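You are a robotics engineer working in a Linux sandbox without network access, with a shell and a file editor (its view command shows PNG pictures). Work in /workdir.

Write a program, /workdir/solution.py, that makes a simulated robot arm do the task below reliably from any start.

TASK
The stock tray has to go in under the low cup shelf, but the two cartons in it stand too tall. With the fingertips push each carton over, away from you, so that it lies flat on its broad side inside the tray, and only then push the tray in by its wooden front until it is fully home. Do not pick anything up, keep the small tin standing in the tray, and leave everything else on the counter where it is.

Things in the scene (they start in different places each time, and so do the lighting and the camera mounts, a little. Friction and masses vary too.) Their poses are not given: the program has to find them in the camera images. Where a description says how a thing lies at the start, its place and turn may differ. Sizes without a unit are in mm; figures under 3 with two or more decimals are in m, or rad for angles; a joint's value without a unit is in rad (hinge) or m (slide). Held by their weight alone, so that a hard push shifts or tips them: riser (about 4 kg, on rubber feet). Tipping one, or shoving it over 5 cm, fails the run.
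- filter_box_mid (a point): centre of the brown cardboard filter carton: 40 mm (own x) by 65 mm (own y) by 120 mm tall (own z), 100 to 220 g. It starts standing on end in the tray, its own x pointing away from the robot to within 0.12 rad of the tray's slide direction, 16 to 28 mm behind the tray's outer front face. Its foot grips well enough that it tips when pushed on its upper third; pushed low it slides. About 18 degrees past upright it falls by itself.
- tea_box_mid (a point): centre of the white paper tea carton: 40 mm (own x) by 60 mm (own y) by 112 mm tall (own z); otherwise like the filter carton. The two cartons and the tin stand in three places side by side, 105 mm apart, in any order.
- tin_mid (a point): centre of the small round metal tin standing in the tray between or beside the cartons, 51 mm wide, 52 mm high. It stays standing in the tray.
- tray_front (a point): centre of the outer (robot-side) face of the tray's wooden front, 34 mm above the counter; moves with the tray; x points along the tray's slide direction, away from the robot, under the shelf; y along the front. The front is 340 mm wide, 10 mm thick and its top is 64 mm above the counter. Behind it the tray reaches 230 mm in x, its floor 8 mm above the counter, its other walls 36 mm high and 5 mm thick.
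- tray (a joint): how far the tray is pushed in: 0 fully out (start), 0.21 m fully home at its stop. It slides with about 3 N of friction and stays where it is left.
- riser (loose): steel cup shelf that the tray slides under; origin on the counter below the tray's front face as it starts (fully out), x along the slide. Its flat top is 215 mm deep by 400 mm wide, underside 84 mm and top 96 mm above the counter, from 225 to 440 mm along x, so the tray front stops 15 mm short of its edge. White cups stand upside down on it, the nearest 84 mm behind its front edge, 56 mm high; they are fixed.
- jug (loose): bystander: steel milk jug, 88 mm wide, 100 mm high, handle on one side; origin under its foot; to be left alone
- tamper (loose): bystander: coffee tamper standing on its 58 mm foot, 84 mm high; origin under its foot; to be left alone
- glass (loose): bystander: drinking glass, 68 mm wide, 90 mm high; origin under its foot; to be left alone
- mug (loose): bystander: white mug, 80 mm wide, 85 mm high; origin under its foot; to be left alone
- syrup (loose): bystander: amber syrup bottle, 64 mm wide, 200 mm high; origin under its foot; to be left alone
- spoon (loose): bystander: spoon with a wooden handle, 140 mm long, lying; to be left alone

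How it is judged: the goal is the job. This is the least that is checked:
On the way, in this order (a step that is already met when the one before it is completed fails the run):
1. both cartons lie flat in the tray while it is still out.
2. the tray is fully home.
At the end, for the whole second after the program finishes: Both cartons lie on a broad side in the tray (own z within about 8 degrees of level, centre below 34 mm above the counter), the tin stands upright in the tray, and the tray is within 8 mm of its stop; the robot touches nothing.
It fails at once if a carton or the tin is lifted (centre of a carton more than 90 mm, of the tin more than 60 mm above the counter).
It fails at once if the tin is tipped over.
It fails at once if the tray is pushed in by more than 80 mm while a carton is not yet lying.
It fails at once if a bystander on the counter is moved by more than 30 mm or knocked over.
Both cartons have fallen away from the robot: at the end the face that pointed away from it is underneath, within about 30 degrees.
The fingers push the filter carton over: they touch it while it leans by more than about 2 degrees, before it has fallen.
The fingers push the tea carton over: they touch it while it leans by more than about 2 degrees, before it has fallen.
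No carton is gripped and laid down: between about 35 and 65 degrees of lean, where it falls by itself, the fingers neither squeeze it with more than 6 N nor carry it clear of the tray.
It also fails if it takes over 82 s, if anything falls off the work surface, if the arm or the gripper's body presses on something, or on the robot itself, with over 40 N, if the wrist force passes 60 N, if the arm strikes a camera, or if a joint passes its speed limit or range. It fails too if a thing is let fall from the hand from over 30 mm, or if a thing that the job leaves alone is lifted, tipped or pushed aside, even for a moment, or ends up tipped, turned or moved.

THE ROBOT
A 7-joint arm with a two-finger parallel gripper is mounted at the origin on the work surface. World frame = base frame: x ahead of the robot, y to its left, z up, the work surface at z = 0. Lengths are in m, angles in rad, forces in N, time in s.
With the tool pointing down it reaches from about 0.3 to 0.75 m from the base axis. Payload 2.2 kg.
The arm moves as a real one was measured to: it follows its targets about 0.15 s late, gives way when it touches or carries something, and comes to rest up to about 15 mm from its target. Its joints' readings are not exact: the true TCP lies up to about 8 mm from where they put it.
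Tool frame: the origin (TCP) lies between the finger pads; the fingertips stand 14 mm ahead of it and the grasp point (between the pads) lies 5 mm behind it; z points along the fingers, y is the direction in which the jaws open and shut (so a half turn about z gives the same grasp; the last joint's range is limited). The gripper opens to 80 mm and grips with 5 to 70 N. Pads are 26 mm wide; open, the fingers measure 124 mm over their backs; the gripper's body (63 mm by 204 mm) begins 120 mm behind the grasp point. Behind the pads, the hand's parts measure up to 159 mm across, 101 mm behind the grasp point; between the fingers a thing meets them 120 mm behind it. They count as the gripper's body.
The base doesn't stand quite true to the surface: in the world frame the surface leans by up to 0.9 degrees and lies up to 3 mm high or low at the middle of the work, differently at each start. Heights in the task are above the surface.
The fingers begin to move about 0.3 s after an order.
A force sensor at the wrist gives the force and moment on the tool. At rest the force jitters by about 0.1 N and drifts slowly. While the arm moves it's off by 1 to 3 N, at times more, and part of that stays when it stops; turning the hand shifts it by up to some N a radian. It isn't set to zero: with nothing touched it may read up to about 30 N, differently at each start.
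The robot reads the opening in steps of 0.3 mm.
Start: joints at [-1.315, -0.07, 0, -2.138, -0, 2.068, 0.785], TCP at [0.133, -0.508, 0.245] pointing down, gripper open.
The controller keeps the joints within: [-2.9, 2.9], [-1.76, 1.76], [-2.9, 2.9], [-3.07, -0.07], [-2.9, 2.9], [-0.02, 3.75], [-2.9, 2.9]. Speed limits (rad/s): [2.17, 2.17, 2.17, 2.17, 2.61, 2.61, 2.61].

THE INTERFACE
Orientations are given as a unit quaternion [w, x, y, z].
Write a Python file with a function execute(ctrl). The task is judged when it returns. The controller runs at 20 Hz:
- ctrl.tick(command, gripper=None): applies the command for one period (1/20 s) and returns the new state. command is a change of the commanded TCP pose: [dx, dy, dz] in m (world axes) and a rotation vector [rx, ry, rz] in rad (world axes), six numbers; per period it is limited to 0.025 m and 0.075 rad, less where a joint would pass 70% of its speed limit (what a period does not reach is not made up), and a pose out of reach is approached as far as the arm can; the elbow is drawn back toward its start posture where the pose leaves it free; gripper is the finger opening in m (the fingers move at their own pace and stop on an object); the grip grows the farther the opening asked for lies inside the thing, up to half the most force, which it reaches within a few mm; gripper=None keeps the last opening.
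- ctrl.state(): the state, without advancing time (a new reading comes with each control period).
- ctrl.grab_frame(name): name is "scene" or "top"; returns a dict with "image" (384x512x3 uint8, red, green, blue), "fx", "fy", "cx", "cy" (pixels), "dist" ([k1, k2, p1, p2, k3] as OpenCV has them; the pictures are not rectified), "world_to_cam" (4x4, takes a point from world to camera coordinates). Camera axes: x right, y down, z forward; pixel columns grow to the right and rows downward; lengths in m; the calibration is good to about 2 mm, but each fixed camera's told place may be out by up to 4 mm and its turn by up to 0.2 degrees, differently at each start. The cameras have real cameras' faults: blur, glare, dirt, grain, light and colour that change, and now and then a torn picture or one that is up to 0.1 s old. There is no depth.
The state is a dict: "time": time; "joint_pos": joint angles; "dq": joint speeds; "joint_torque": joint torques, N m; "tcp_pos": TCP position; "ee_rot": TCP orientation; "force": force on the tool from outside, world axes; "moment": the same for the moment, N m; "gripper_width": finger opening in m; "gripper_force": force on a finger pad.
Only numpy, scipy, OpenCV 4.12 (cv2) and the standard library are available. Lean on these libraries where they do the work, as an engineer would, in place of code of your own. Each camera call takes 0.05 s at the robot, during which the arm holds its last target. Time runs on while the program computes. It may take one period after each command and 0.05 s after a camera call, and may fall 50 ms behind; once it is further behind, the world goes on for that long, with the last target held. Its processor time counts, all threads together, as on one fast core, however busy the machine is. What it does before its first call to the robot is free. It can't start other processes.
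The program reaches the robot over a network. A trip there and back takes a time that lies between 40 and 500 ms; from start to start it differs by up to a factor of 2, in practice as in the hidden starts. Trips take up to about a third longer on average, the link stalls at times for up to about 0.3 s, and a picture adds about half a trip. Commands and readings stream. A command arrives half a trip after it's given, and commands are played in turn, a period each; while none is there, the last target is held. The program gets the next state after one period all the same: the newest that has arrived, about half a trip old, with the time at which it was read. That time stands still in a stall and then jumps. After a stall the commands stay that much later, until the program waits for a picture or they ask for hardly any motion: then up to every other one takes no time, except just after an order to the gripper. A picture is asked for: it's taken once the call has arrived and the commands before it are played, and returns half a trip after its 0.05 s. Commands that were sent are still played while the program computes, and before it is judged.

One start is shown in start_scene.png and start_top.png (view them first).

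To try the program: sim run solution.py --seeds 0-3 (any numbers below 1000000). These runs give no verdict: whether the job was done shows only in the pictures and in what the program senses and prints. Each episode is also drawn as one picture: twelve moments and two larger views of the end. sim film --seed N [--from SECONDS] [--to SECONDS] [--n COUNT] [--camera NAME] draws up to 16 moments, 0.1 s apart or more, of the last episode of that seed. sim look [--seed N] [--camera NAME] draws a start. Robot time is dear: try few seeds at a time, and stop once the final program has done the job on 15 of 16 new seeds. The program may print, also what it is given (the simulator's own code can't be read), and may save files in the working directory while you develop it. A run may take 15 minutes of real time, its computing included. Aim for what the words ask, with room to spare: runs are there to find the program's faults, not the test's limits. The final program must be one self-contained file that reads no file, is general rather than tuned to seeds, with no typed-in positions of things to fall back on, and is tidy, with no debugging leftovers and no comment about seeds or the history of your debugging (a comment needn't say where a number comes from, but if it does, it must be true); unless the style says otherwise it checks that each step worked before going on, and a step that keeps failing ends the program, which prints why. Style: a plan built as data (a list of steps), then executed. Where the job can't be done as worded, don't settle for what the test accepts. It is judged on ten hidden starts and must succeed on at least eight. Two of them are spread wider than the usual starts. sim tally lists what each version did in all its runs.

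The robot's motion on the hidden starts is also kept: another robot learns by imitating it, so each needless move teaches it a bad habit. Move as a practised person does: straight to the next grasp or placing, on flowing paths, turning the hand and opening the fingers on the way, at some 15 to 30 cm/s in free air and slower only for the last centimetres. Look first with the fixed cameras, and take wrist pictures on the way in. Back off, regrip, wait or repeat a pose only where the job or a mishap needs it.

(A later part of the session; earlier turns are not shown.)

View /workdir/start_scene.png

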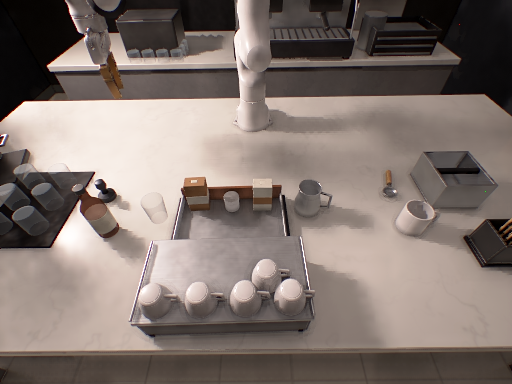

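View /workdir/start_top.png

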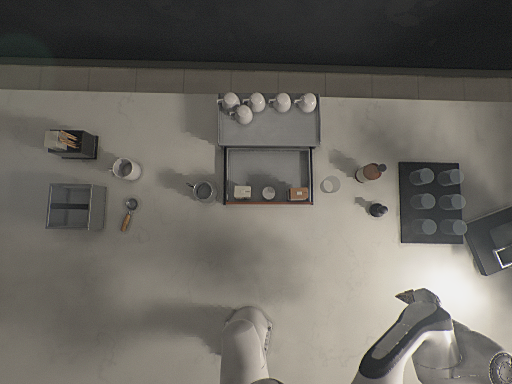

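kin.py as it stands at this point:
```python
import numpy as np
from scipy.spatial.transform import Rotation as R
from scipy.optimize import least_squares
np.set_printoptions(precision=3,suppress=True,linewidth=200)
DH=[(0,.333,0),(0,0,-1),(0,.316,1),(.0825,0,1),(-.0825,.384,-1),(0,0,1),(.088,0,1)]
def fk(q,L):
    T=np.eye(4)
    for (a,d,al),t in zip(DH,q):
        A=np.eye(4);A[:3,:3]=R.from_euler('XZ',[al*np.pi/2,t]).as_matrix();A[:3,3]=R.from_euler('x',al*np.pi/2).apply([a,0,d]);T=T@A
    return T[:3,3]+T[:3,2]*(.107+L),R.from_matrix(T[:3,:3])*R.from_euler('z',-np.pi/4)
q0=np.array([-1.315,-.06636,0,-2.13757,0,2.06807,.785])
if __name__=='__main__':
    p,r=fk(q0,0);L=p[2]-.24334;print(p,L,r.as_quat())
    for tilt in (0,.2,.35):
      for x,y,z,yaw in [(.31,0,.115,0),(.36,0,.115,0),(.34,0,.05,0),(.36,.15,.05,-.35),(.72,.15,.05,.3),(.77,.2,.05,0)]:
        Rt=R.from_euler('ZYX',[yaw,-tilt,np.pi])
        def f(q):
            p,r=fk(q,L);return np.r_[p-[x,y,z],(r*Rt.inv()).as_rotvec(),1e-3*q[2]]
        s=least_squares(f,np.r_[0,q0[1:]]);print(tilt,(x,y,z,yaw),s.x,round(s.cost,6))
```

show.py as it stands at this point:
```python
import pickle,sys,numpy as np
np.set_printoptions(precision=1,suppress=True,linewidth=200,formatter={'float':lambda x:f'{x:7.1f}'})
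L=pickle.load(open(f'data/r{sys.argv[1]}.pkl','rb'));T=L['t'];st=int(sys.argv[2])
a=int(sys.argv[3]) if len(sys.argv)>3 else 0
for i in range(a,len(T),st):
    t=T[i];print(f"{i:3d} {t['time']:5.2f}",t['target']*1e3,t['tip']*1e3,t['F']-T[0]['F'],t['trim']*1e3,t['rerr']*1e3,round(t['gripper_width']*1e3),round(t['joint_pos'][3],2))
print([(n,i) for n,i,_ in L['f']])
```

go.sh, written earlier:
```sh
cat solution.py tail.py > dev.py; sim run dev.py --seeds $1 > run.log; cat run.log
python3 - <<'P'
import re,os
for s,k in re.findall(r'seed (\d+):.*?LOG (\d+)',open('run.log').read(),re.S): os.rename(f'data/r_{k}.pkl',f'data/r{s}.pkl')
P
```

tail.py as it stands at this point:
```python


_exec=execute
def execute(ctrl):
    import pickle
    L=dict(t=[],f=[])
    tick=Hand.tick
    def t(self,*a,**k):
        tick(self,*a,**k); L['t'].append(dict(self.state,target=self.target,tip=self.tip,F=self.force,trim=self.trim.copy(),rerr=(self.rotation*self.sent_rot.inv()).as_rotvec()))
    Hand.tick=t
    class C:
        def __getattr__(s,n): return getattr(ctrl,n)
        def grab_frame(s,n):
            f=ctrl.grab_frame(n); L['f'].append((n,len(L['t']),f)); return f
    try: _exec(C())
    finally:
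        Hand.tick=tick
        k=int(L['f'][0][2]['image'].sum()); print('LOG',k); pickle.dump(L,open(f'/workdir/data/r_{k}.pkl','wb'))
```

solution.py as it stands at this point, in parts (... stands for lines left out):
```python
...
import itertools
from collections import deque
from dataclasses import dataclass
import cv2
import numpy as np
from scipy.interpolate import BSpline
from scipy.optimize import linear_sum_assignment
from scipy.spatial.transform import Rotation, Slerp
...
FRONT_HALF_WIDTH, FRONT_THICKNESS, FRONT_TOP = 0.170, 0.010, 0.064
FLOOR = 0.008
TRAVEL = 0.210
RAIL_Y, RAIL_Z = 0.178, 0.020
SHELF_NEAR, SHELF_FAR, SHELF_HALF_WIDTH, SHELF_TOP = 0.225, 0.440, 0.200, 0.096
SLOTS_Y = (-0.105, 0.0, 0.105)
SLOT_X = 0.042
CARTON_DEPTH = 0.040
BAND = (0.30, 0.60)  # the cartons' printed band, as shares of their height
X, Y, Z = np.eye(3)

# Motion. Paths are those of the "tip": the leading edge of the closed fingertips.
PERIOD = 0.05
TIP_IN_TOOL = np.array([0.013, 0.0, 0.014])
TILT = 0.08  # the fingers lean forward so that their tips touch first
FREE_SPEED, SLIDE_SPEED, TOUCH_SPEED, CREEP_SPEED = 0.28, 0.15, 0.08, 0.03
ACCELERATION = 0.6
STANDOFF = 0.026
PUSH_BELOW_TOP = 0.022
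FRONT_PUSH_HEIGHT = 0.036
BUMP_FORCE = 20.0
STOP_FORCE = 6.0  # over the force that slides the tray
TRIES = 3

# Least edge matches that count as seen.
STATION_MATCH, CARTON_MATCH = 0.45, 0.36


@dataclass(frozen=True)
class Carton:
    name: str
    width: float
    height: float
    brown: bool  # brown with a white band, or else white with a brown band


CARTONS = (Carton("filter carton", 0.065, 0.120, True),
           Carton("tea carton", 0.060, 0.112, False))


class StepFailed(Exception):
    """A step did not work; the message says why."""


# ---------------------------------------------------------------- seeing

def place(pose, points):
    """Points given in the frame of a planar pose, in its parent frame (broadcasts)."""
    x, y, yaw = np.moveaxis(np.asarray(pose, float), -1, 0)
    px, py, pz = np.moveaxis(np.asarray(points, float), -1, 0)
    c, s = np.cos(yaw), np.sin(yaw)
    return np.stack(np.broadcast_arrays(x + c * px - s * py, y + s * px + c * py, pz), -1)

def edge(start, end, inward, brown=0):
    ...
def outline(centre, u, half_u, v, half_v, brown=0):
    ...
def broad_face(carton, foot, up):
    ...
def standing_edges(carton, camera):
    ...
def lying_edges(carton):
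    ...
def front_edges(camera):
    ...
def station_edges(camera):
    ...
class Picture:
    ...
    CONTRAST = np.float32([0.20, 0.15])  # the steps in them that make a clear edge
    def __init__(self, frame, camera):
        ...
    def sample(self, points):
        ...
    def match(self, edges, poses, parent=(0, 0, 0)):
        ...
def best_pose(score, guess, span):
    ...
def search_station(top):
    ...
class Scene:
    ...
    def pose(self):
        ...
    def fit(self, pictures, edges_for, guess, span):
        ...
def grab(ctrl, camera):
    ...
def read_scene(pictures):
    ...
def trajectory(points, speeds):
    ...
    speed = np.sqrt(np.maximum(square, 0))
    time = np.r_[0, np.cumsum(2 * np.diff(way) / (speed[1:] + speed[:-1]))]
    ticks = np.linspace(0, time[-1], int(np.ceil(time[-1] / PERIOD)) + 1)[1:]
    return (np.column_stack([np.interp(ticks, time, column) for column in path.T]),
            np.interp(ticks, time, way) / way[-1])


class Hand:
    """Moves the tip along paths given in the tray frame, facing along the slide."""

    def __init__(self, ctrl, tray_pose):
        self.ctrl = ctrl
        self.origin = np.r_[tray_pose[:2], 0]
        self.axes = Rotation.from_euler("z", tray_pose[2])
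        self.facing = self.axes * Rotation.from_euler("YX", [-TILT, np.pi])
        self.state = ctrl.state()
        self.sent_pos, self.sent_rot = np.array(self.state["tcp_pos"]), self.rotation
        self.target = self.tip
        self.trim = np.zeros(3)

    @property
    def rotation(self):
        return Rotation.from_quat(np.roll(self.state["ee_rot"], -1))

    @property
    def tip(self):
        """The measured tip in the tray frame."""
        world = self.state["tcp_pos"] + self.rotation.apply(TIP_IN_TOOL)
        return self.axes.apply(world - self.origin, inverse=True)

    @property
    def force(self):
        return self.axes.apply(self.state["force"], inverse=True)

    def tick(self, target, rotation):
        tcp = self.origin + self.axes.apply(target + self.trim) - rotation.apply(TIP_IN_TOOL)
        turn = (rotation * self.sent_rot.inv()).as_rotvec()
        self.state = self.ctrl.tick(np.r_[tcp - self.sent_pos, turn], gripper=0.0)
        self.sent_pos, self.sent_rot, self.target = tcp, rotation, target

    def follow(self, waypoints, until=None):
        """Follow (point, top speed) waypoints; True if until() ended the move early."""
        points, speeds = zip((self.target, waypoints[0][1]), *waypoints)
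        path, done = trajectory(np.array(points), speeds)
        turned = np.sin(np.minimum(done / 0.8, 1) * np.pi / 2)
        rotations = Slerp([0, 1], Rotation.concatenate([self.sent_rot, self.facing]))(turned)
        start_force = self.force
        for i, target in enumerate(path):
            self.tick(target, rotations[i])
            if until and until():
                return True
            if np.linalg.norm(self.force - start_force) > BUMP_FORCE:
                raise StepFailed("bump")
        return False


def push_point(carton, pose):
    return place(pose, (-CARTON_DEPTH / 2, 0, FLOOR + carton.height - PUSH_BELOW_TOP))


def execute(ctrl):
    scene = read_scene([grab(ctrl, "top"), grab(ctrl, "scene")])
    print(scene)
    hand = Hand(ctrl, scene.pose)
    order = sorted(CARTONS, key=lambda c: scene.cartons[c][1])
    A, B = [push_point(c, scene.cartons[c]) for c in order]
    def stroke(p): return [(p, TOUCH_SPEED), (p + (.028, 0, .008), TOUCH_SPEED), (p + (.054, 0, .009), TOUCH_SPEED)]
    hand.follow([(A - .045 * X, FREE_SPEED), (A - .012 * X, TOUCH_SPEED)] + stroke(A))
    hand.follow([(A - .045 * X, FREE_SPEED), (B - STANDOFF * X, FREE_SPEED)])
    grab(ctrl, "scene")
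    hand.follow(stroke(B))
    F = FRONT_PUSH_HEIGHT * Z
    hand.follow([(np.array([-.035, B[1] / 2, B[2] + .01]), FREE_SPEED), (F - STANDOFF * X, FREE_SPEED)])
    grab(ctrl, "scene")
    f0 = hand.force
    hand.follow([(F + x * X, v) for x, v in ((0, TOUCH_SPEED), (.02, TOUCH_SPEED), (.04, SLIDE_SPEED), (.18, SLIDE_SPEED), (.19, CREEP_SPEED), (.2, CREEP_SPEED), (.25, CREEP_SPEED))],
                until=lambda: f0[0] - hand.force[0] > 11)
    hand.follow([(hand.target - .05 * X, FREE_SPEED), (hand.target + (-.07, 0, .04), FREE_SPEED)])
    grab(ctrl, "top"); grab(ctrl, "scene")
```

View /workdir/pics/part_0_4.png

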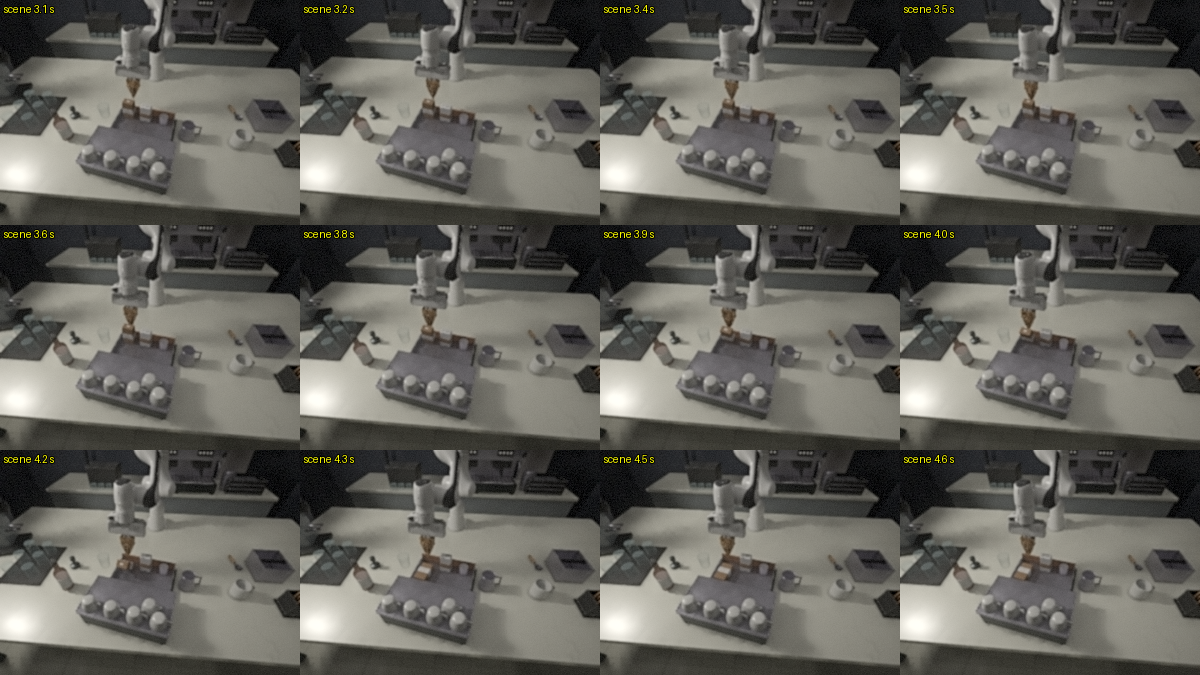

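```bash
cd /workdir; python3 - <<'E'
v=open('solution.py').read()
a=v.index('# Motion. Paths'); b=v.index('@dataclass(frozen=True)\nclass Carton')
v=v[:a]+'''# Motion. Paths are those of the "tip": the leading edge of the closed fingertips.
PERIOD = 0.05
TIP_IN_TOOL = np.array([0.013, 0.0, 0.014])
TILT = 0.08  # the fingers lean forward so that their tips touch first
FREE_SPEED, SLIDE_SPEED, TOUCH_SPEED, CREEP_SPEED = 0.28, 0.15, 0.08, 0.035
ACCELERATION = 0.6
SWING_RADIUS = 0.40  # the way in is bent out toward this distance from the base
LANE_X = -0.032  # the tip moves sideways and down here, clear of the tray
STANDOFF = 0.026  # a push starts this far short of its object
PUSH_BELOW_TOP = 0.023
# A tipping push, (forward, up) from first touch: it rises with the face and ends well
# past the point of balance.
TIPPING_STROKE = ((0.0, 0.0), (0.028, 0.008), (0.060, 0.009))
FRONT_PUSH_HEIGHT = 0.036

# Checks.
STATION_MATCH, CARTON_MATCH = 0.45, 0.30  # least edge matches that count as seen
STOP_FORCE = 7.5  # clearly more than sliding the tray takes
STOP_TOLERANCE = 0.020  # for camera and arm errors in where the stop is felt
BUMP_FORCE = 18.0
TRIES = 3


'''+v[b:]
v=v.replace('''class StepFailed(Exception):
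    """A step did not work; the message says why."""
''','''class StepFailed(Exception):
    """A step did not work and may be tried again; the message says why."""


class Abort(Exception):
    """The job cannot go on; the message says why."""
''')
v=v[:v.index('class Hand:')]+'''class Hand:
    """Moves the tip along paths in the tray frame, fingers shut and facing along the slide."""

    def __init__(self, ctrl, tray_pose):
        self.ctrl = ctrl
        self.origin = np.r_[tray_pose[:2], 0]
        self.axes = Rotation.from_euler("z", tray_pose[2])
        self.facing = self.axes * Rotation.from_euler("YX", [-TILT, np.pi])
        self.base = self.axes.apply(-self.origin, inverse=True)
        self.state = ctrl.state()
        self.sent_pos, self.sent_rot = np.array(self.state["tcp_pos"]), self.rotation
        self.target = self.tip
        self.recent = deque(maxlen=20)  # (time, measured tip x)

    @property
    def rotation(self):
        return Rotation.from_quat(np.roll(self.state["ee_rot"], -1))

    @property
    def tip(self):
        world = self.state["tcp_pos"] + self.rotation.apply(TIP_IN_TOOL)
        return self.axes.apply(world - self.origin, inverse=True)

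    @property
    def force(self):
        return self.axes.apply(self.state["force"], inverse=True)

    def stalled(self):
        """Whether the tip has made next to no headway along the slide in the last 0.2 s."""
        now, x = self.recent[-1]
        earlier = [old_x for time, old_x in self.recent if time < now - 0.19]
        return bool(earlier) and x - earlier[-1] < 0.0025

    def tick(self, target, rotation):
        tcp = self.origin + self.axes.apply(target) - rotation.apply(TIP_IN_TOOL)
        turn = (rotation * self.sent_rot.inv()).as_rotvec()
        self.state = self.ctrl.tick(np.r_[tcp - self.sent_pos, turn], gripper=0.0)
        self.sent_pos, self.sent_rot, self.target = tcp, rotation, target
        self.recent.append((self.state["time"], self.tip[0]))

    def follow(self, waypoints, until=lambda: False):
        """Follow (point, top speed) waypoints, turning on the way; True if until() ended it."""
        points, speeds = zip((self.target, waypoints[0][1]), *waypoints)
        path, done = trajectory(np.array(points), speeds)
        turned = np.sin(np.minimum(done / 0.85, 1) * np.pi / 2)
        rotations = Slerp([0, 1], Rotation.concatenate([self.sent_rot, self.facing]))(turned)
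        for i, target in enumerate(path):
            self.tick(target, rotations[i])
            if until():
                return True
        return False

    def move(self, waypoints, until=lambda: False):
        """Like follow, but backs off and aborts if the hand runs into something."""
        start_force = self.force

        def bumped():
            return np.linalg.norm(self.force - start_force) > BUMP_FORCE

        ended = self.follow(waypoints, lambda: until() or bumped())
        if ended and not until():
            push = self.force - start_force
            self.follow([(self.tip + 0.02 * push / np.linalg.norm(push), FREE_SPEED)])
            raise Abort(f"the hand ran into something with {np.linalg.norm(push):.0f} N")
        return ended


# ---------------------------------------------------------------- the steps

def push_point(carton, pose):
    """Where the tip meets a standing carton: its near face, in the upper third."""
    return place(pose, (-CARTON_DEPTH / 2, 0, FLOOR + carton.height - PUSH_BELOW_TOP))


def way_to(hand, point):
    """Waypoints that line the tip up in front of a point; none if it already is."""
    if np.linalg.norm((point - hand.target)[1:]) < 0.005:
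        return []
    corner = np.r_[LANE_X, point[1:]]
    waypoints = [(corner, FREE_SPEED), (point - STANDOFF / 3 * X, TOUCH_SPEED)]
    if np.linalg.norm(corner - hand.target) > 0.3:
        middle = (hand.target + corner) / 2 - hand.base
        middle[:2] *= max(1, SWING_RADIUS / np.linalg.norm(middle[:2]))
        waypoints.insert(0, (hand.base + middle, FREE_SPEED))
    return waypoints


@dataclass
class Topple:
    """Push a carton over, draw back to where the next push starts, and see that it lies."""
    carton: Carton
    next_start: np.ndarray

    def __str__(self):
        return f"push over the {self.carton.name}"

    def run(self, ctrl, hand, scene):
        point = push_point(self.carton, scene.cartons[self.carton])
        stroke = [(point + ahead * X + up * Z, TOUCH_SPEED) for ahead, up in TIPPING_STROKE]
        hand.move(way_to(hand, point) + stroke)
        hand.move([(np.r_[LANE_X, hand.target[1:]], FREE_SPEED), (self.next_start, FREE_SPEED)])
        return self.check(ctrl, scene)

    def check(self, ctrl, scene):
        guess, span = scene.cartons[self.carton] + (0.005, 0, 0), (0.018, 0.015, 0.18)
        for _ in range(2):  # a second picture tells a mishap from a spoilt picture
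            pictures = [grab(ctrl, "scene")]
            _, lying = scene.fit(pictures, lambda _: lying_edges(self.carton), guess, span)
            pose, standing = scene.fit(
                pictures, lambda camera: standing_edges(self.carton, camera), guess, span)
            if lying > max(standing, CARTON_MATCH):
                return f"it lies flat (match {lying:.2f} lying, {standing:.2f} standing)"
        if standing < CARTON_MATCH:
            raise Abort(f"the {self.carton.name} is seen neither lying nor standing")
        scene.cartons[self.carton] = pose
        raise StepFailed("it still stands")


@dataclass
class PushHome:
    """Push the tray by its front until it is felt to stop, let go, and check where that was."""
    front: np.ndarray

    def __str__(self):
        return "push the tray home"

    def run(self, ctrl, hand, scene):
        profile = ((0.0, TOUCH_SPEED), (0.02, TOUCH_SPEED), (0.04, SLIDE_SPEED),
                   (TRAVEL - 0.025, SLIDE_SPEED), (TRAVEL - 0.015, CREEP_SPEED),
                   (TRAVEL - 0.005, CREEP_SPEED), (TRAVEL + 0.065, CREEP_SPEED))
        free_force = hand.force[0]
        stopped = hand.move(
            [(self.front + x * X, speed) for x, speed in profile if x > hand.target[0] + 0.005],
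            until=lambda: free_force - hand.force[0] > STOP_FORCE and hand.stalled())
        travel = hand.tip[0]
        hand.follow([(self.front + (travel - 0.045) * X, FREE_SPEED)])
        if not stopped:
            raise StepFailed("no stop was felt")
        if abs(travel - TRAVEL) > STOP_TOLERANCE:
            raise StepFailed(f"it stopped after {travel * 1000:.0f} of {TRAVEL * 1000:.0f} mm")
        return f"its stop was felt after {travel * 1000:.0f} mm"


def make_plan(scene, hand):
    """The list of steps: the nearer carton, the other carton, the tray."""
    points = {carton: push_point(carton, pose) for carton, pose in scene.cartons.items()}
    first, second = sorted(points, key=lambda carton: np.linalg.norm(points[carton] - hand.tip))
    front = FRONT_PUSH_HEIGHT * Z
    return [Topple(first, next_start=points[second] - STANDOFF * X),
            Topple(second, next_start=front - STANDOFF * X),
            PushHome(front)]


def persist(name, action):
    """The result of an action, which is tried again if it fails."""
    for _ in range(TRIES):
        try:
            return action()
        except StepFailed as failure:
            print(f"{name}: {failure}")
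    raise Abort(f"could not {name} in {TRIES} tries")


def execute(ctrl):
    try:
        scene = persist("find the tray and the cartons",
                        lambda: read_scene([grab(ctrl, "top"), grab(ctrl, "scene")]))
        hand = Hand(ctrl, scene.pose)
        for step in make_plan(scene, hand):
            print(f"{step}: {persist(step, lambda: step.run(ctrl, hand, scene))}")
    except Abort as reason:
        print(f"Stopped: {reason}")
'''
open('solution.py','w').write(v)
t=open('tail.py').read().replace("trim=self.trim.copy()","trim=np.zeros(3)").replace("    try: _exec(C())\n","    try: _exec(C()); C().grab_frame('top'); C().grab_frame('scene')\n")
open('tail.py','w').write(t)
E
cat > t3.py <<'E'
from solution import *
import solution as S
from kin import fk,q0,least_squares
L=.1913
class Fake:
    def __init__(s): s.p,s.r=fk(q0,L); s.t=0; s.log=[]
    def state(s): return dict(time=s.t,tcp_pos=s.p,ee_rot=np.roll(s.r.as_quat(),1),force=np.zeros(3))
    def tick(s,c,gripper=None):
        s.p=s.p+c[:3]; s.r=Rotation.from_rotvec(c[3:])*s.r; s.t+=.05; s.log.append((s.p,s.r,c)); return s.state()
Topple.check=lambda *a:'ok'
for pose in [(.38,0,0),(.38,.2,.35),(.38,.2,-.35),(.38,-.2,-.35),(.38,-.2,.35),(.38,.1,-.35),(.38,-.1,.35),(.53,.2,.35),(.53,-.2,.35)]:
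  for ys in [(-.105,.105),(0,.105)]:
    c=Fake(); sc=Scene({'top':np.array(pose)},{k:np.array([.036,y,0]) for k,y in zip(CARTONS,ys)}); h=Hand(c,sc.pose)
    try:
        for st in make_plan(sc,h): st.run(c,h,sc)
    except StepFailed: pass
    q=q0;Q=[]
    for p,r,_ in c.log[::3]:
        def f(q):
            a,b=fk(q,L);return np.r_[a-p,(b*r.inv()).as_rotvec(),1e-2*q[2]]
        q=least_squares(f,q,max_nfev=6).x;Q.append(q)
    Q=np.array(Q);C=np.array([x[2] for x in c.log])
    print(pose,ys,'q4',Q[:,3].min().round(2),Q[:,3].max().round(2),'q7',Q[:,6].min().round(2),Q[:,6].max().round(2),'dq',(abs(np.diff(Q,axis=0)).max(0)/.15).max().round(2),'rot',np.linalg.norm(C[:,3:],axis=1).max().round(3),round(c.t,1))
E
python3 t3.py
```

```text
(0.38, 0, 0) (-0.105, 0.105) q4 -2.99 -1.97 q7 0.18 1.12 dq 0.9 rot 0.056 12.1
(0.38, 0, 0) (0, 0.105) q4 -2.99 -1.96 q7 0.3 1.12 dq 0.85 rot 0.049 12.2
(0.38, 0.2, 0.35) (-0.105, 0.105) q4 -2.9 -1.75 q7 0.15 1.23 dq 0.81 rot 0.054 12.8
(0.38, 0.2, 0.35) (0, 0.105) q4 -2.95 -1.75 q7 0.26 1.23 dq 0.85 rot 0.049 12.9
(0.38, 0.2, -0.35) (-0.105, 0.105) q4 -3.04 -1.98 q7 0.64 1.91 dq 0.95 rot 0.032 12.8
(0.38, 0.2, -0.35) (0, 0.105) q4 -2.93 -1.98 q7 0.71 1.91 dq 0.85 rot 0.028 13.0
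(0.38, -0.2, -0.35) (-0.105, 0.105) q4 -2.84 -1.76 q7 0.28 0.92 dq 0.77 rot 0.056 11.5
(0.38, -0.2, -0.35) (0, 0.105) q4 -2.84 -1.75 q7 0.41 0.92 dq 0.68 rot 0.047 11.6
(0.38, -0.2, 0.35) (-0.105, 0.105) q4 -2.94 -1.98 q7 -0.37 0.78 dq 1.39 rot 0.089 11.5
(0.38, -0.2, 0.35) (0, 0.105) q4 -2.94 -1.98 q7 -0.29 0.78 dq 1.28 rot 0.082 11.5
(0.38, 0.1, -0.35) (-0.105, 0.105) q4 -3.06 -2.02 q7 0.56 1.73 dq 0.94 rot 0.036 12.4
(0.38, 0.1, -0.35) (0, 0.105) q4 -2.97 -2.02 q7 0.65 1.73 dq 0.88 rot 0.032 12.6
(0.38, -0.1, 0.35) (-0.105, 0.105) q4 -3.01 -2.02 q7 -0.24 0.78 dq 1.19 rot 0.079 11.8
(0.38, -0.1, 0.35) (0, 0.105) q4 -3.01 -2.02 q7 -0.16 0.78 dq 1.09 rot 0.071 11.8
(0.53, 0.2, 0.35) (-0.105, 0.105) q4 -2.71 -0.69 q7 0.25 1.01 dq 1.53 rot 0.05 13.0
(0.53, 0.2, 0.35) (0, 0.105) q4 -2.76 -0.69 q7 0.33 1.01 dq 1.51 rot 0.046 13.0
(0.53, -0.2, 0.35) (-0.105, 0.105) q4 -2.5 -1.19 q7 -0.22 0.78 dq 1.01 rot 0.072 11.9
(0.53, -0.2, 0.35) (0, 0.105) q4 -2.5 -1.19 q7 -0.14 0.78 dq 0.95 rot 0.069 11.8
```

```bash
cd /workdir; python3 - <<'E'
v=open('solution.py').read()
v=v.replace('''        turned = np.sin(np.minimum(done / 0.85, 1) * np.pi / 2)
''','''        turned = np.minimum(done / 0.85, 1)
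''')
v=v.replace('''        tcp = self.origin + self.axes.apply(target) - rotation.apply(TIP_IN_TOOL)
        turn = (rotation * self.sent_rot.inv()).as_rotvec()
''','''        turn = (rotation * self.sent_rot.inv()).as_rotvec()
        turn /= max(1, np.linalg.norm(turn) / (TURN_SPEED * PERIOD))
        rotation = Rotation.from_rotvec(turn) * self.sent_rot
        tcp = self.origin + self.axes.apply(target) - rotation.apply(TIP_IN_TOOL)
''').replace("ACCELERATION = 0.6\n","TURN_SPEED = 1.3\nACCELERATION = 0.6\n")
open('solution.py','w').write(v)
E
python3 t3.py | awk '{print $(NF-4),$(NF-3),$(NF-2),$(NF-1)}' | paste - - - - - -
bash go.sh 0,16,14,17
cat > an.py <<'E'
import pickle,sys
from solution import *
np.set_printoptions(precision=1,suppress=True,linewidth=200)
rows=[]
for s in sys.argv[1:]:
    L=pickle.load(open(f'data/r{s}.pkl','rb'));T=L['t'];F=L['f']
    sc=read_scene([Picture(f,n) for n,_,f in F[:2]])
    tg=np.array([t['target'] for t in T]);tp=np.array([t['tip'] for t in T]);Fo=np.array([t['F'] for t in T])-T[0]['F']
    print('seed',s,'q4',min(t['joint_pos'][3] for t in T).round(2),'frames',[(n,i) for n,i,_ in F])
    for c,p in sc.cartons.items():
        P=push_point(c,p); m=(abs(tp[:,1]-P[1])<.02)&(tp[:,2]>.075)
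        i=np.where(m&(tp[:,0]>P[0]))[0][0]; j=i
        while tp[j+1,0]>=tp[j,0]-1e-4:j+=1
        print('  ',c.name,'at touch',(tp[i]-P)*1e3,'end',(tp[j]-P)*1e3)
    m=(tp[:,2]<.06)&(tp[:,0]>0); k=(tp[:,2]<.06)&(tp[:,0]>.04)&(tp[:,0]<.16)
    print('   tray z',tp[m,2].min()*1e3//1,tp[m,2].max()*1e3//1,'y',abs(tp[m,1]).max()*1e3//1,'slide F',Fo[k,0].mean().round(1),Fo[k,0].min().round(1),'free',Fo[F[-3][1],0].round(1),'peak',Fo[:,0].min().round(1),'freemax',np.linalg.norm(Fo[:F[-3][1]],axis=1).max().round(1))
    top=Picture(F[-2][2],'top'); d=np.arange(.17,.23,.001); po=np.c_[d,d*0,d*0]
    for sd in (-1,1):
        E=[edge((0,sd*.135,.064),(0,sd*.17,.064),X,1),edge((.01,sd*.135,.064),(.01,sd*.17,.064),-X,1)]
        m=top.match(E,po,sc.seen_by['top']);print('   front',round(d[m.argmax()]*1e3),m.max().round(2),end='')
    print()
    def crop(f,n):
        p=Picture(f,n);u=cv2.projectPoints(place(sc.pose,[[.14,0,.05]]),p.rvec,p.tvec,p.matrix,p.dist)[0].ravel().astype(int)
        return cv2.resize(f['image'][u[1]-75:u[1]+65,u[0]-90:u[0]+90,::-1],None,fx=2.5,fy=2.5,interpolation=cv2.INTER_CUBIC)
    rows.append(cv2.hconcat([crop(F[i][2],F[i][0]) for i in (1,2,-3,-2)]))
cv2.imwrite('z.png',cv2.vconcat(rows))
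E
python3 an.py 0 16 14 17
```

```text
dq 0.9 rot 0.037	dq 0.82 rot 0.032	dq 0.78 rot 0.035	dq 0.83 rot 0.031	dq 0.93 rot 0.021	dq 0.84 rot 0.018
dq 0.77 rot 0.038	dq 0.66 rot 0.031	dq 0.84 rot 0.06	dq 0.71 rot 0.054	dq 0.92 rot 0.024	dq 0.87 rot 0.02
dq 0.79 rot 0.052	dq 0.79 rot 0.047	dq 1.53 rot 0.032	dq 1.51 rot 0.03	dq 0.93 rot 0.047	dq 0.83 rot 0.045
seed 0: ran (13.27 s, 0.28 s of it while the program computed)
  peaks (forces smoothed over 0.04 s; joint_speed as a share of its limit): {'wrist_N': 12.84, 'joint_speed': 0.31}
  printed:
    push over the filter carton: it lies flat (match 0.82 lying, 0.35 standing)
    push over the tea carton: it lies flat (match 0.81 lying, 0.41 standing)
    push the tray home: its stop was felt after 214 mm
    LOG 64063777
seed 16: ran (12.78 s, 0.25 s of it while the program computed)
  peaks (forces smoothed over 0.04 s; joint_speed as a share of its limit): {'wrist_N': 12.18, 'joint_speed': 0.33}
  printed:
    push over the filter carton: it lies flat (match 0.62 lying, 0.28 standing)
    push over the tea carton: it lies flat (match 0.68 lying, 0.31 standing)
    push the tray home: its stop was felt after 215 mm
    LOG 67534342
seed 14: ran (12.91 s, 0.25 s of it while the program computed)
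  peaks (forces smoothed over 0.04 s; joint_speed as a share of its limit): {'wrist_N': 13.46, 'joint_speed': 0.31}
  printed:
    push over the tea carton: it lies flat (match 0.85 lying, 0.51 standing)
    push over the filter carton: it lies flat (match 0.83 lying, 0.42 standing)
    push the tray home: its stop was felt after 213 mm
    LOG 69315800
seed 17: ran (13.92 s, 0.25 s of it while the program computed)
  peaks (forces smoothed over 0.04 s; joint_speed as a share of its limit): {'wrist_N': 11.74, 'joint_speed': 0.33}
  printed:
    push over the tea carton: it lies flat (match 0.80 lying, 0.36 standing)
    push over the filter carton: it lies flat (match 0.85 lying, 0.32 standing)
    push the tray home: its stop was felt after 217 mm
    LOG 67425549
seed 0 drawn, picture: /workdir/pics/film_23_0.png
seed 14 drawn, picture: /workdir/pics/film_23_14.png
seed 16 drawn, picture: /workdir/pics/film_23_16.png
seed 17 drawn, picture: /workdir/pics/film_23_17.png
4 run
seed 0 q4 -2.84 frames [('top', 0), ('scene', 0), ('scene', 89), ('scene', 139), ('top', 215), ('scene', 215)]
   filter carton at touch [3.6 0.1 4.9] end [61.1  0.7  9.5]
   tea carton at touch [ 4.  -0.9  6.2] end [61.5  0.9  9.5]
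   tray z 25.0 40.0 y 4.0 slide F -5.9 -6.8 free -1.4 peak -13.6 freemax 3.7
   front 208 0.51   front 201 0.79
seed 16 q4 -2.77 frames [('top', 0), ('scene', 0), ('scene', 85), ('scene', 131), ('top', 207), ('scene', 207)]
   filter carton at touch [3.  2.5 3.7] end [62.3  1.1  9.2]
   tea carton at touch [1.1 1.7 6.4] end [61.9  1.   9.3]
   tray z 25.0 41.0 y 0.0 slide F -3.5 -4.9 free 0.7 peak -10.8 freemax 3.5
   front 213 0.77   front 215 0.83
seed 14 q4 -2.82 frames [('top', 0), ('scene', 0), ('scene', 84), ('scene', 131), ('top', 207), ('scene', 207)]
   filter carton at touch [3.8 2.6 6.4] end [60.4  1.5  9.6]
   tea carton at touch [0.4 3.  3.2] end [62.8  1.1  9.8]
   tray z 26.0 40.0 y 1.0 slide F -4.2 -5.4 free -0.1 peak -12.4 freemax 3.1
   front 214 0.81   front 209 0.96
seed 17 q4 -2.76 frames [('top', 0), ('scene', 0), ('scene', 100), ('scene', 150), ('top', 227), ('scene', 227)]
   filter carton at touch [ 0.7 -0.5  5.2] end [60.9  1.9  9.1]
   tea carton at touch [ 2.5 -0.   4. ] end [61.2  1.8  9.4]
   tray z 25.0 40.0 y 4.0 slide F -4.9 -5.7 free -0.6 peak -10.8 freemax 3.3
   front 211 0.8   front 211 0.84
```

View /workdir/z.png

```bash
cd /workdir; python3 show.py 0 2 30 | cut -c1-92
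```

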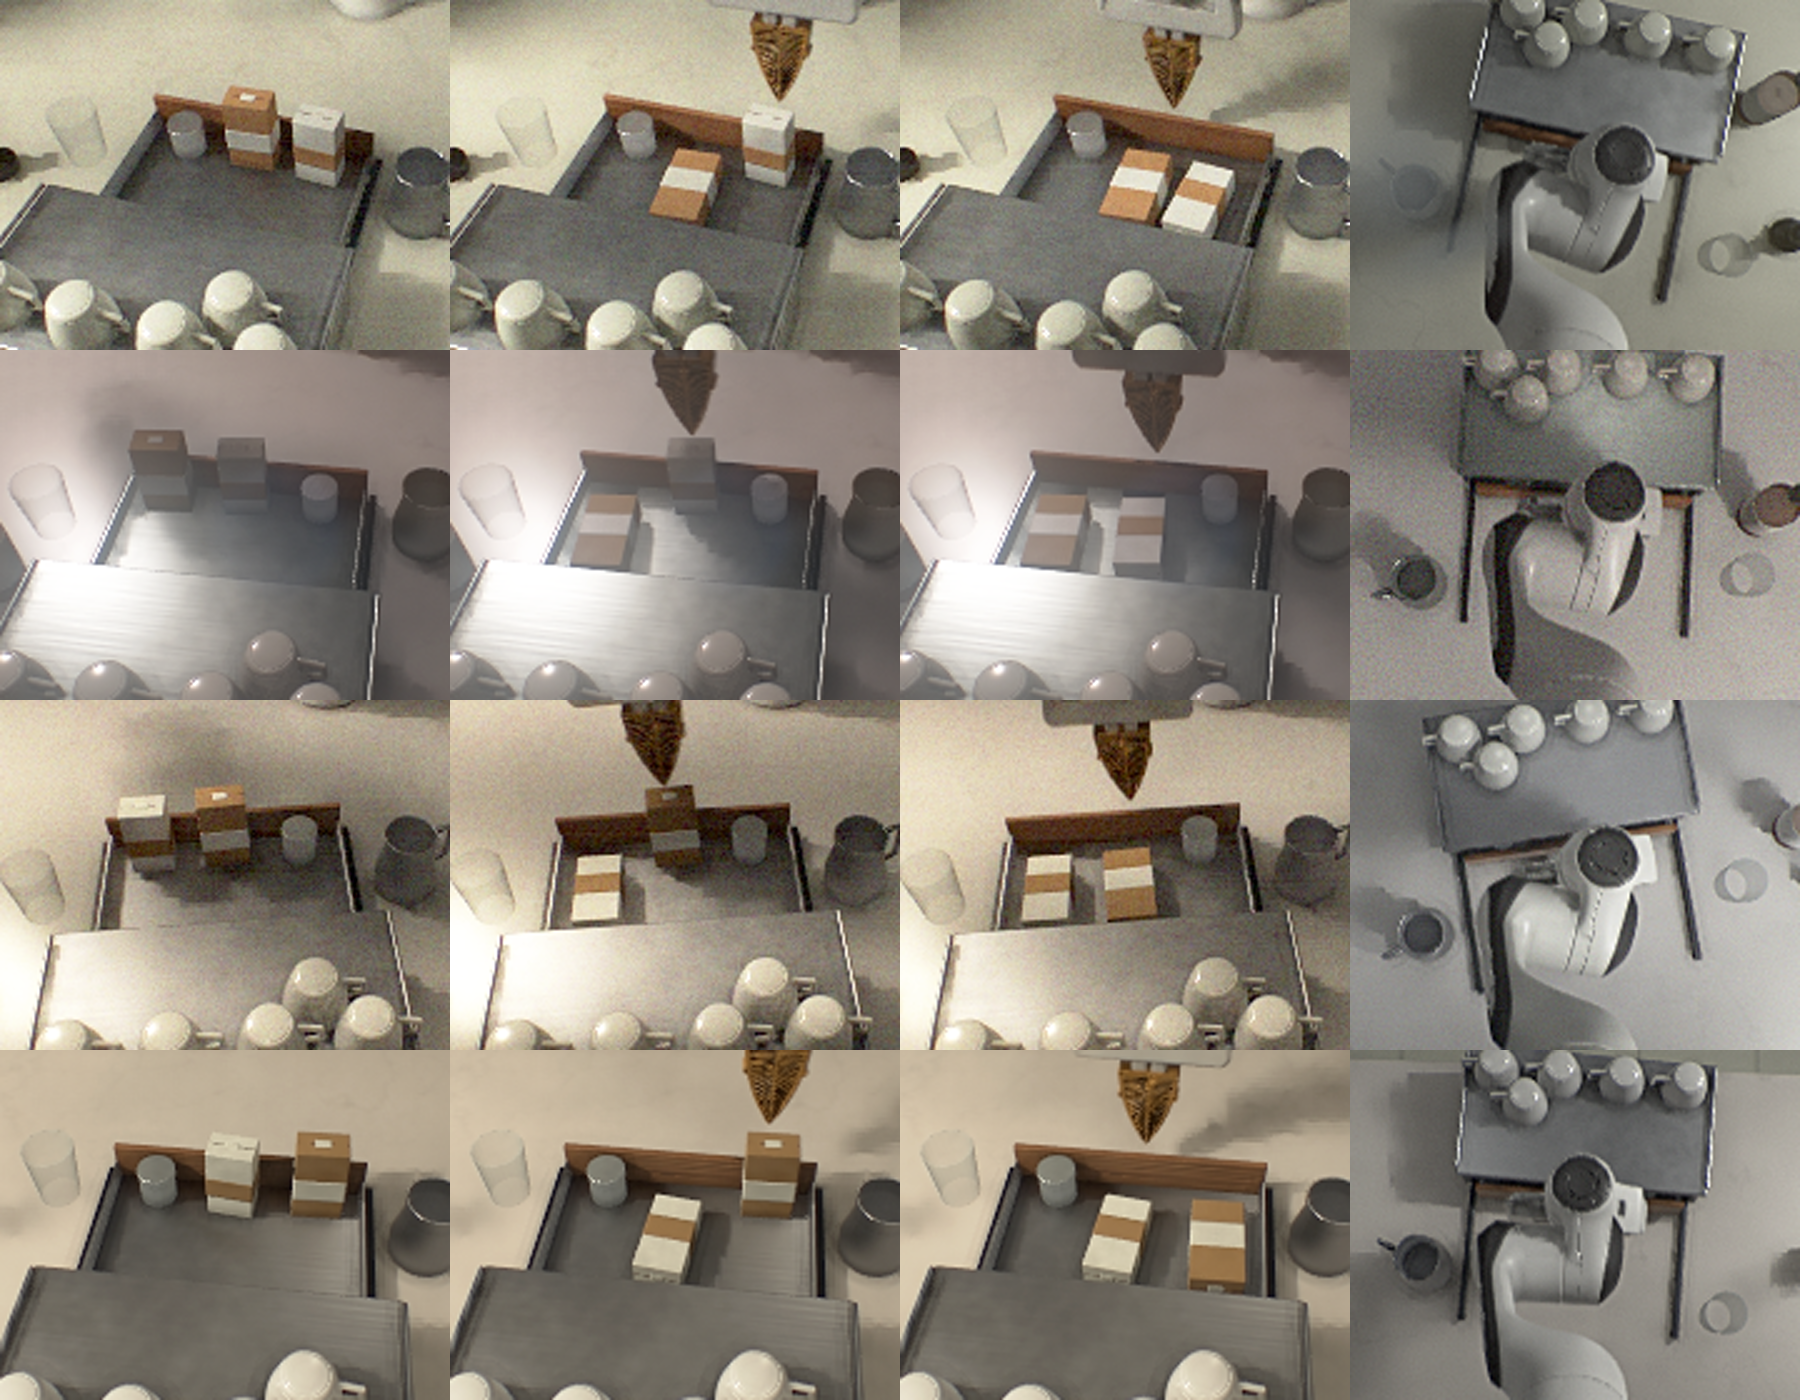

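```text
 30  2.10 [  -64.3   -83.8   131.8] [  -86.0  -138.9   145.3] [   -1.7    -0.3     0.8] [   
 32  2.20 [  -54.7   -59.2   124.5] [  -77.4  -113.8   138.2] [   -2.7    -1.1     0.1] [   
 34  2.30 [  -44.3   -35.6   117.5] [  -68.8   -88.9   131.3] [   -1.6     0.8     0.6] [   
 36  2.40 [  -33.7   -15.6   111.5] [  -60.2   -64.3   125.4] [   -1.4    -0.7    -1.5] [   
 38  2.50 [  -23.8    -1.6   107.4] [  -51.4   -40.8   120.7] [   -2.2    -0.6    -0.9] [   
 40  2.60 [  -14.9     5.6   105.3] [  -42.0   -20.0   116.5] [   -1.3    -0.9    -0.2] [   
 42  2.70 [   -6.6     6.5   105.0] [  -33.6    -4.7   111.7] [   -2.0     0.9    -1.5] [   
 44  2.80 [    5.4     6.5   105.0] [  -25.8     4.3   108.3] [   -1.3     0.2    -1.7] [   
 46  2.90 [   14.4     6.5   105.0] [  -16.7     7.4   107.8] [   -1.5    -0.7    -0.4] [   
 48  3.00 [   22.2     6.5   106.1] [   -5.5     7.7   109.2] [   -2.0    -2.0    -0.0] [   
 50  3.10 [   29.9     6.5   108.1] [    5.2     7.5   109.9] [   -1.0     0.3     0.2] [   
 52  3.20 [   37.5     6.5   110.1] [   14.2     7.0   109.5] [   -1.9    -1.4    -0.5] [   
 54  3.30 [   45.2     6.5   111.4] [   22.8     6.6   109.9] [   -1.6    -1.2    -0.9] [   
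 56  3.39 [   53.1     6.5   112.4] [   30.9     6.6   111.3] [   -2.4    -1.3    -0.0] [   
 58  3.50 [   60.9     6.5   113.1] [   40.3     6.7   113.5] [   -1.8    -0.2    -0.6] [   
 60  3.60 [   68.8     6.5   113.6] [   48.7     7.0   115.2] [   -2.4    -0.8    -1.2] [   
 62  3.70 [   76.3     6.5   113.9] [   57.0     7.2   116.1] [   -1.8    -1.1    -0.1] [   
 64  3.80 [   79.2     6.5   114.0] [   65.4     7.1   116.5] [   -1.4    -1.2     0.1] [   
 66  3.90 [   76.4     6.5   114.0] [   73.7     7.1   116.5] [   -1.2    -1.1    -0.9] [   
 68  3.99 [   68.1     6.7   114.0] [   79.1     7.2   115.7] [   -1.4    -0.2     0.4] [   
 70  4.10 [   54.3     8.0   113.7] [   79.9     7.0   113.4] [   -1.4    -0.7    -0.8] [   
 72  4.20 [   35.2    11.9   113.1] [   77.2     6.5   111.7] [   -0.3    -1.0     0.5] [   
 74  4.30 [   16.6    20.0   111.7] [   68.3     6.3   108.0] [    0.1    -1.4    -0.1] [   
 76  4.40 [    3.8    31.1   109.8] [   51.7     7.9   104.1] [   -1.8    -1.4    -0.6] [   
 78  4.50 [   -4.2    45.4   107.4] [   31.5    14.3   102.2] [   -1.7    -1.6    -1.3] [   
 80  4.60 [   -7.8    63.7   104.3] [   13.9    25.6   102.5] [   -1.8    -0.7    -0.3] [   
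 82  4.70 [   -6.8    82.7   101.1] [    1.2    39.7   103.3] [   -2.5    -2.6     0.4] [   
 84  4.80 [   -4.1    96.2    98.8] [   -6.8    57.4   103.1] [   -2.9    -2.2    -0.7] [   
 86  4.90 [   -2.0   104.1    97.4] [   -9.8    77.3   101.8] [   -1.1    -0.8    -0.4] [   
 88  5.00 [   -1.2   106.8    97.0] [   -9.2    93.1   101.1] [   -1.1    -0.2    -0.3] [   
 90  5.26 [    1.7   106.8    97.0] [   -7.6   104.4    97.7] [   -1.7    -1.3    -0.1] [   
 92  5.36 [    9.0   106.8    97.2] [   -7.4   104.6    97.2] [   -1.9    -1.0    -0.2] [   
 94  5.46 [   16.8   106.8    97.6] [   -5.6   104.8    98.0] [   -2.6    -1.2    -0.3] [   
 96  5.56 [   24.6   106.8    98.3] [   -0.4   105.2   100.0] [   -2.1    -0.6     0.4] [   
 98  5.66 [   32.3   106.8    99.5] [    7.5   105.3   101.9] [   -1.7    -0.6     0.1] [   
100  5.76 [   39.8   106.8   101.3] [   15.9   105.4   102.7] [   -1.6    -1.3     0.0] [   
102  5.85 [   47.5   106.8   102.9] [   23.7   105.6   102.9] [   -1.4    -0.9    -0.6] [   
104  5.96 [   55.2   106.8   104.0] [   33.2   106.0   103.6] [   -1.7    -0.8    -0.1] [   
106  6.06 [   62.9   106.8   104.8] [   41.9   106.2   104.9] [   -1.7    -0.6    -0.3] [   
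108  6.16 [   70.7   106.8   105.4] [   50.7   106.4   106.5] [   -2.4    -0.9     0.1] [   
110  6.26 [   78.5   106.8   105.8] [   59.2   106.7   107.6] [   -2.5    -1.6    -0.1] [   
112  6.36 [   84.1   106.8   106.0] [   67.6   107.0   108.2] [   -1.7    -1.0    -0.2] [   
114  6.46 [   84.1   106.8   106.0] [   76.1   107.3   108.5] [   -1.8    -0.9    -0.6] [   
116  6.55 [   78.3   106.7   105.9] [   82.9   107.5   108.2] [   -1.9    -1.6    -0.4] [   
118  6.66 [   66.9   106.1   105.5] [   86.3   107.7   106.5] [   -0.4    -0.5    -0.2] [   
120  6.76 [   49.8   103.9   104.1] [   84.4   107.9   104.6] [   -1.5    -0.9     0.2] [   
122  6.86 [   28.2    98.1   100.3] [   78.7   107.8   101.6] [    0.1    -0.6     0.8] [   
124  6.96 [    9.1    88.5    94.0] [   64.7   105.6    96.7] [   -1.0    -0.9     0.2] [   
126  7.06 [   -5.7    75.4    85.5] [   42.8    99.6    91.7] [   -1.5    -0.4     0.6] [   
128  7.16 [  -16.8    58.5    74.4] [   17.9    89.2    87.0] [   -1.7     1.6     2.1] [   
130  7.25 [  -23.5    38.4    61.1] [   -0.9    77.3    82.4] [   -2.6     0.0    -0.9] [   
132  7.36 [  -25.9    21.6    50.2] [  -17.3    61.1    74.4] [   -1.9     0.2     1.1] [   
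134  7.46 [  -26.3     9.6    42.3] [  -27.4    42.8    64.4] [   -2.7     0.7    -0.4] [   
136  7.56 [  -26.1     2.4    37.6] [  -32.6    24.3    55.5] [   -2.2    -0.7    -0.8] [   
138  7.66 [  -26.0     0.0    36.0] [  -33.4    10.7    48.0] [   -2.1    -2.1    -0.4] [   
140  7.92 [  -23.0     0.0    36.0] [  -32.6     0.8    35.5] [   -1.7    -0.4    -0.3] [   
142  8.02 [  -15.4     0.0    36.0] [  -31.3     0.5    35.7] [   -1.7    -0.9    -0.1] [   
144  8.12 [   -7.4     0.0    36.0] [  -29.0     0.1    37.0] [   -2.4    -0.3    -0.2] [   
146  8.22 [    0.6     0.0    36.0] [  -23.3    -1.0    39.3] [   -2.9    -0.5     0.1] [   
148  8.32 [    8.5     0.0    36.0] [  -15.0    -2.2    41.2] [   -2.1    -1.3     0.2] [   
150  8.42 [   16.6     0.0    36.0] [   -6.3    -2.7    41.6] [   -2.3    -1.0     0.3] [   
152  8.52 [   25.7     0.0    36.0] [    2.3    -2.9    41.0] [   -2.3    -0.2    -0.2] [   
154  8.62 [   37.4     0.0    36.0] [    8.5    -3.1    39.2] [   -5.6    -1.5     1.0] [   
156  8.72 [   50.8     0.0    36.0] [   15.9    -3.3    38.6] [   -6.1    -0.5     2.3] [   
158  8.82 [   65.0     0.0    36.0] [   25.6    -3.3    38.8] [   -6.4    -0.3    -1.6] [   
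160  8.92 [   79.5     0.0    36.0] [   37.3    -3.4    38.8] [   -6.8    -0.9    -0.1] [   
162  9.02 [   94.4     0.0    36.0] [   51.0    -3.5    38.8] [   -6.7    -1.2    -0.1] [   
164  9.12 [  109.3     0.0    36.0] [   65.8    -3.6    38.9] [   -6.6    -1.7     0.1] [   
166  9.22 [  124.2     0.0    36.0] [   81.0    -3.7    38.9] [   -6.3    -2.2    -1.2] [   
168  9.32 [  139.1     0.0    36.0] [   96.1    -3.8    38.9] [   -5.8    -1.2    -0.5] [   
170  9.42 [  153.6     0.0    36.0] [  111.2    -3.9    38.9] [   -6.0    -1.9     0.5] [   
172  9.45 [  167.6     0.0    36.0] [  116.1    -4.0    38.9] [   -5.9    -1.5     0.7] [   
174  9.62 [  180.5     0.0    36.0] [  140.7    -4.1    39.0] [   -4.4    -1.7     0.7] [   
176  9.72 [  191.1     0.0    36.0] [  154.4    -4.2    38.9] [   -6.2    -2.4     0.1] [   
178  9.82 [  196.6     0.0    36.0] [  167.0    -4.3    39.0] [   -5.2    -2.0     0.3] [   
180  9.92 [  200.3     0.0    36.0] [  178.8    -4.4    38.9] [   -5.2    -1.8     0.7] [   
182 10.02 [  203.8     0.0    36.0] [  188.4    -4.2    38.5] [   -4.9    -1.2     0.1] [   
184 10.12 [  207.3     0.0    36.0] [  194.2    -3.7    37.5] [   -3.8    -1.1     0.6] [   
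186 10.22 [  210.8     0.0    36.0] [  197.7    -3.4    36.9] [   -5.2    -1.5     0.9] [   
188 10.32 [  214.3     0.0    36.0] [  200.5    -3.5    37.0] [   -4.7    -2.0     0.4] [   
190 10.42 [  217.8     0.0    36.0] [  203.3    -3.5    37.0] [   -5.2    -1.3     0.9] [   
192 10.52 [  221.3     0.0    36.0] [  206.4    -3.5    37.0] [   -5.1    -1.6     0.5] [   
194 10.62 [  224.7     0.0    36.0] [  209.9    -3.5    37.0] [   -4.7    -2.0     0.6] [   
196 10.72 [  228.2     0.0    36.0] [  213.4    -3.6    37.0] [   -4.8    -2.0     1.5] [   
198 10.82 [  231.7     0.0    36.0] [  214.0    -3.5    36.6] [   -8.9    -2.6     3.1] [   
200 10.92 [  235.2     0.0    36.0] [  214.1    -3.4    36.7] [  -10.2    -3.5     3.2] [   
202 11.02 [  232.5     0.0    36.0] [  214.1    -3.4    36.7] [  -11.9    -4.0     3.4] [   
204 11.12 [  224.4     0.0    36.0] [  214.2    -3.5    36.7] [  -13.6    -4.4     4.1] [   
206 11.22 [  210.9     0.0    36.0] [  214.0    -3.5    36.6] [  -12.8    -3.9     4.1] [   
208 11.32 [  193.4     0.0    36.0] [  213.5    -3.5    36.3] [   -6.6    -2.5     1.6] [   
210 11.42 [  179.9     0.0    36.0] [  212.5    -2.9    34.6] [   -0.5    -1.5    -0.3] [   
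212 11.51 [  171.8     0.0    36.0] [  206.0    -2.1    30.2] [   -0.4    -1.1    -1.5] [   
214 11.62 [  169.1     0.0    36.0] [  191.6    -0.8    25.9] [   -2.2    -1.5    -0.7] [   
[('top', 0), ('scene', 0), ('scene', 89), ('scene', 139), ('top', 215), ('scene', 215)]
```

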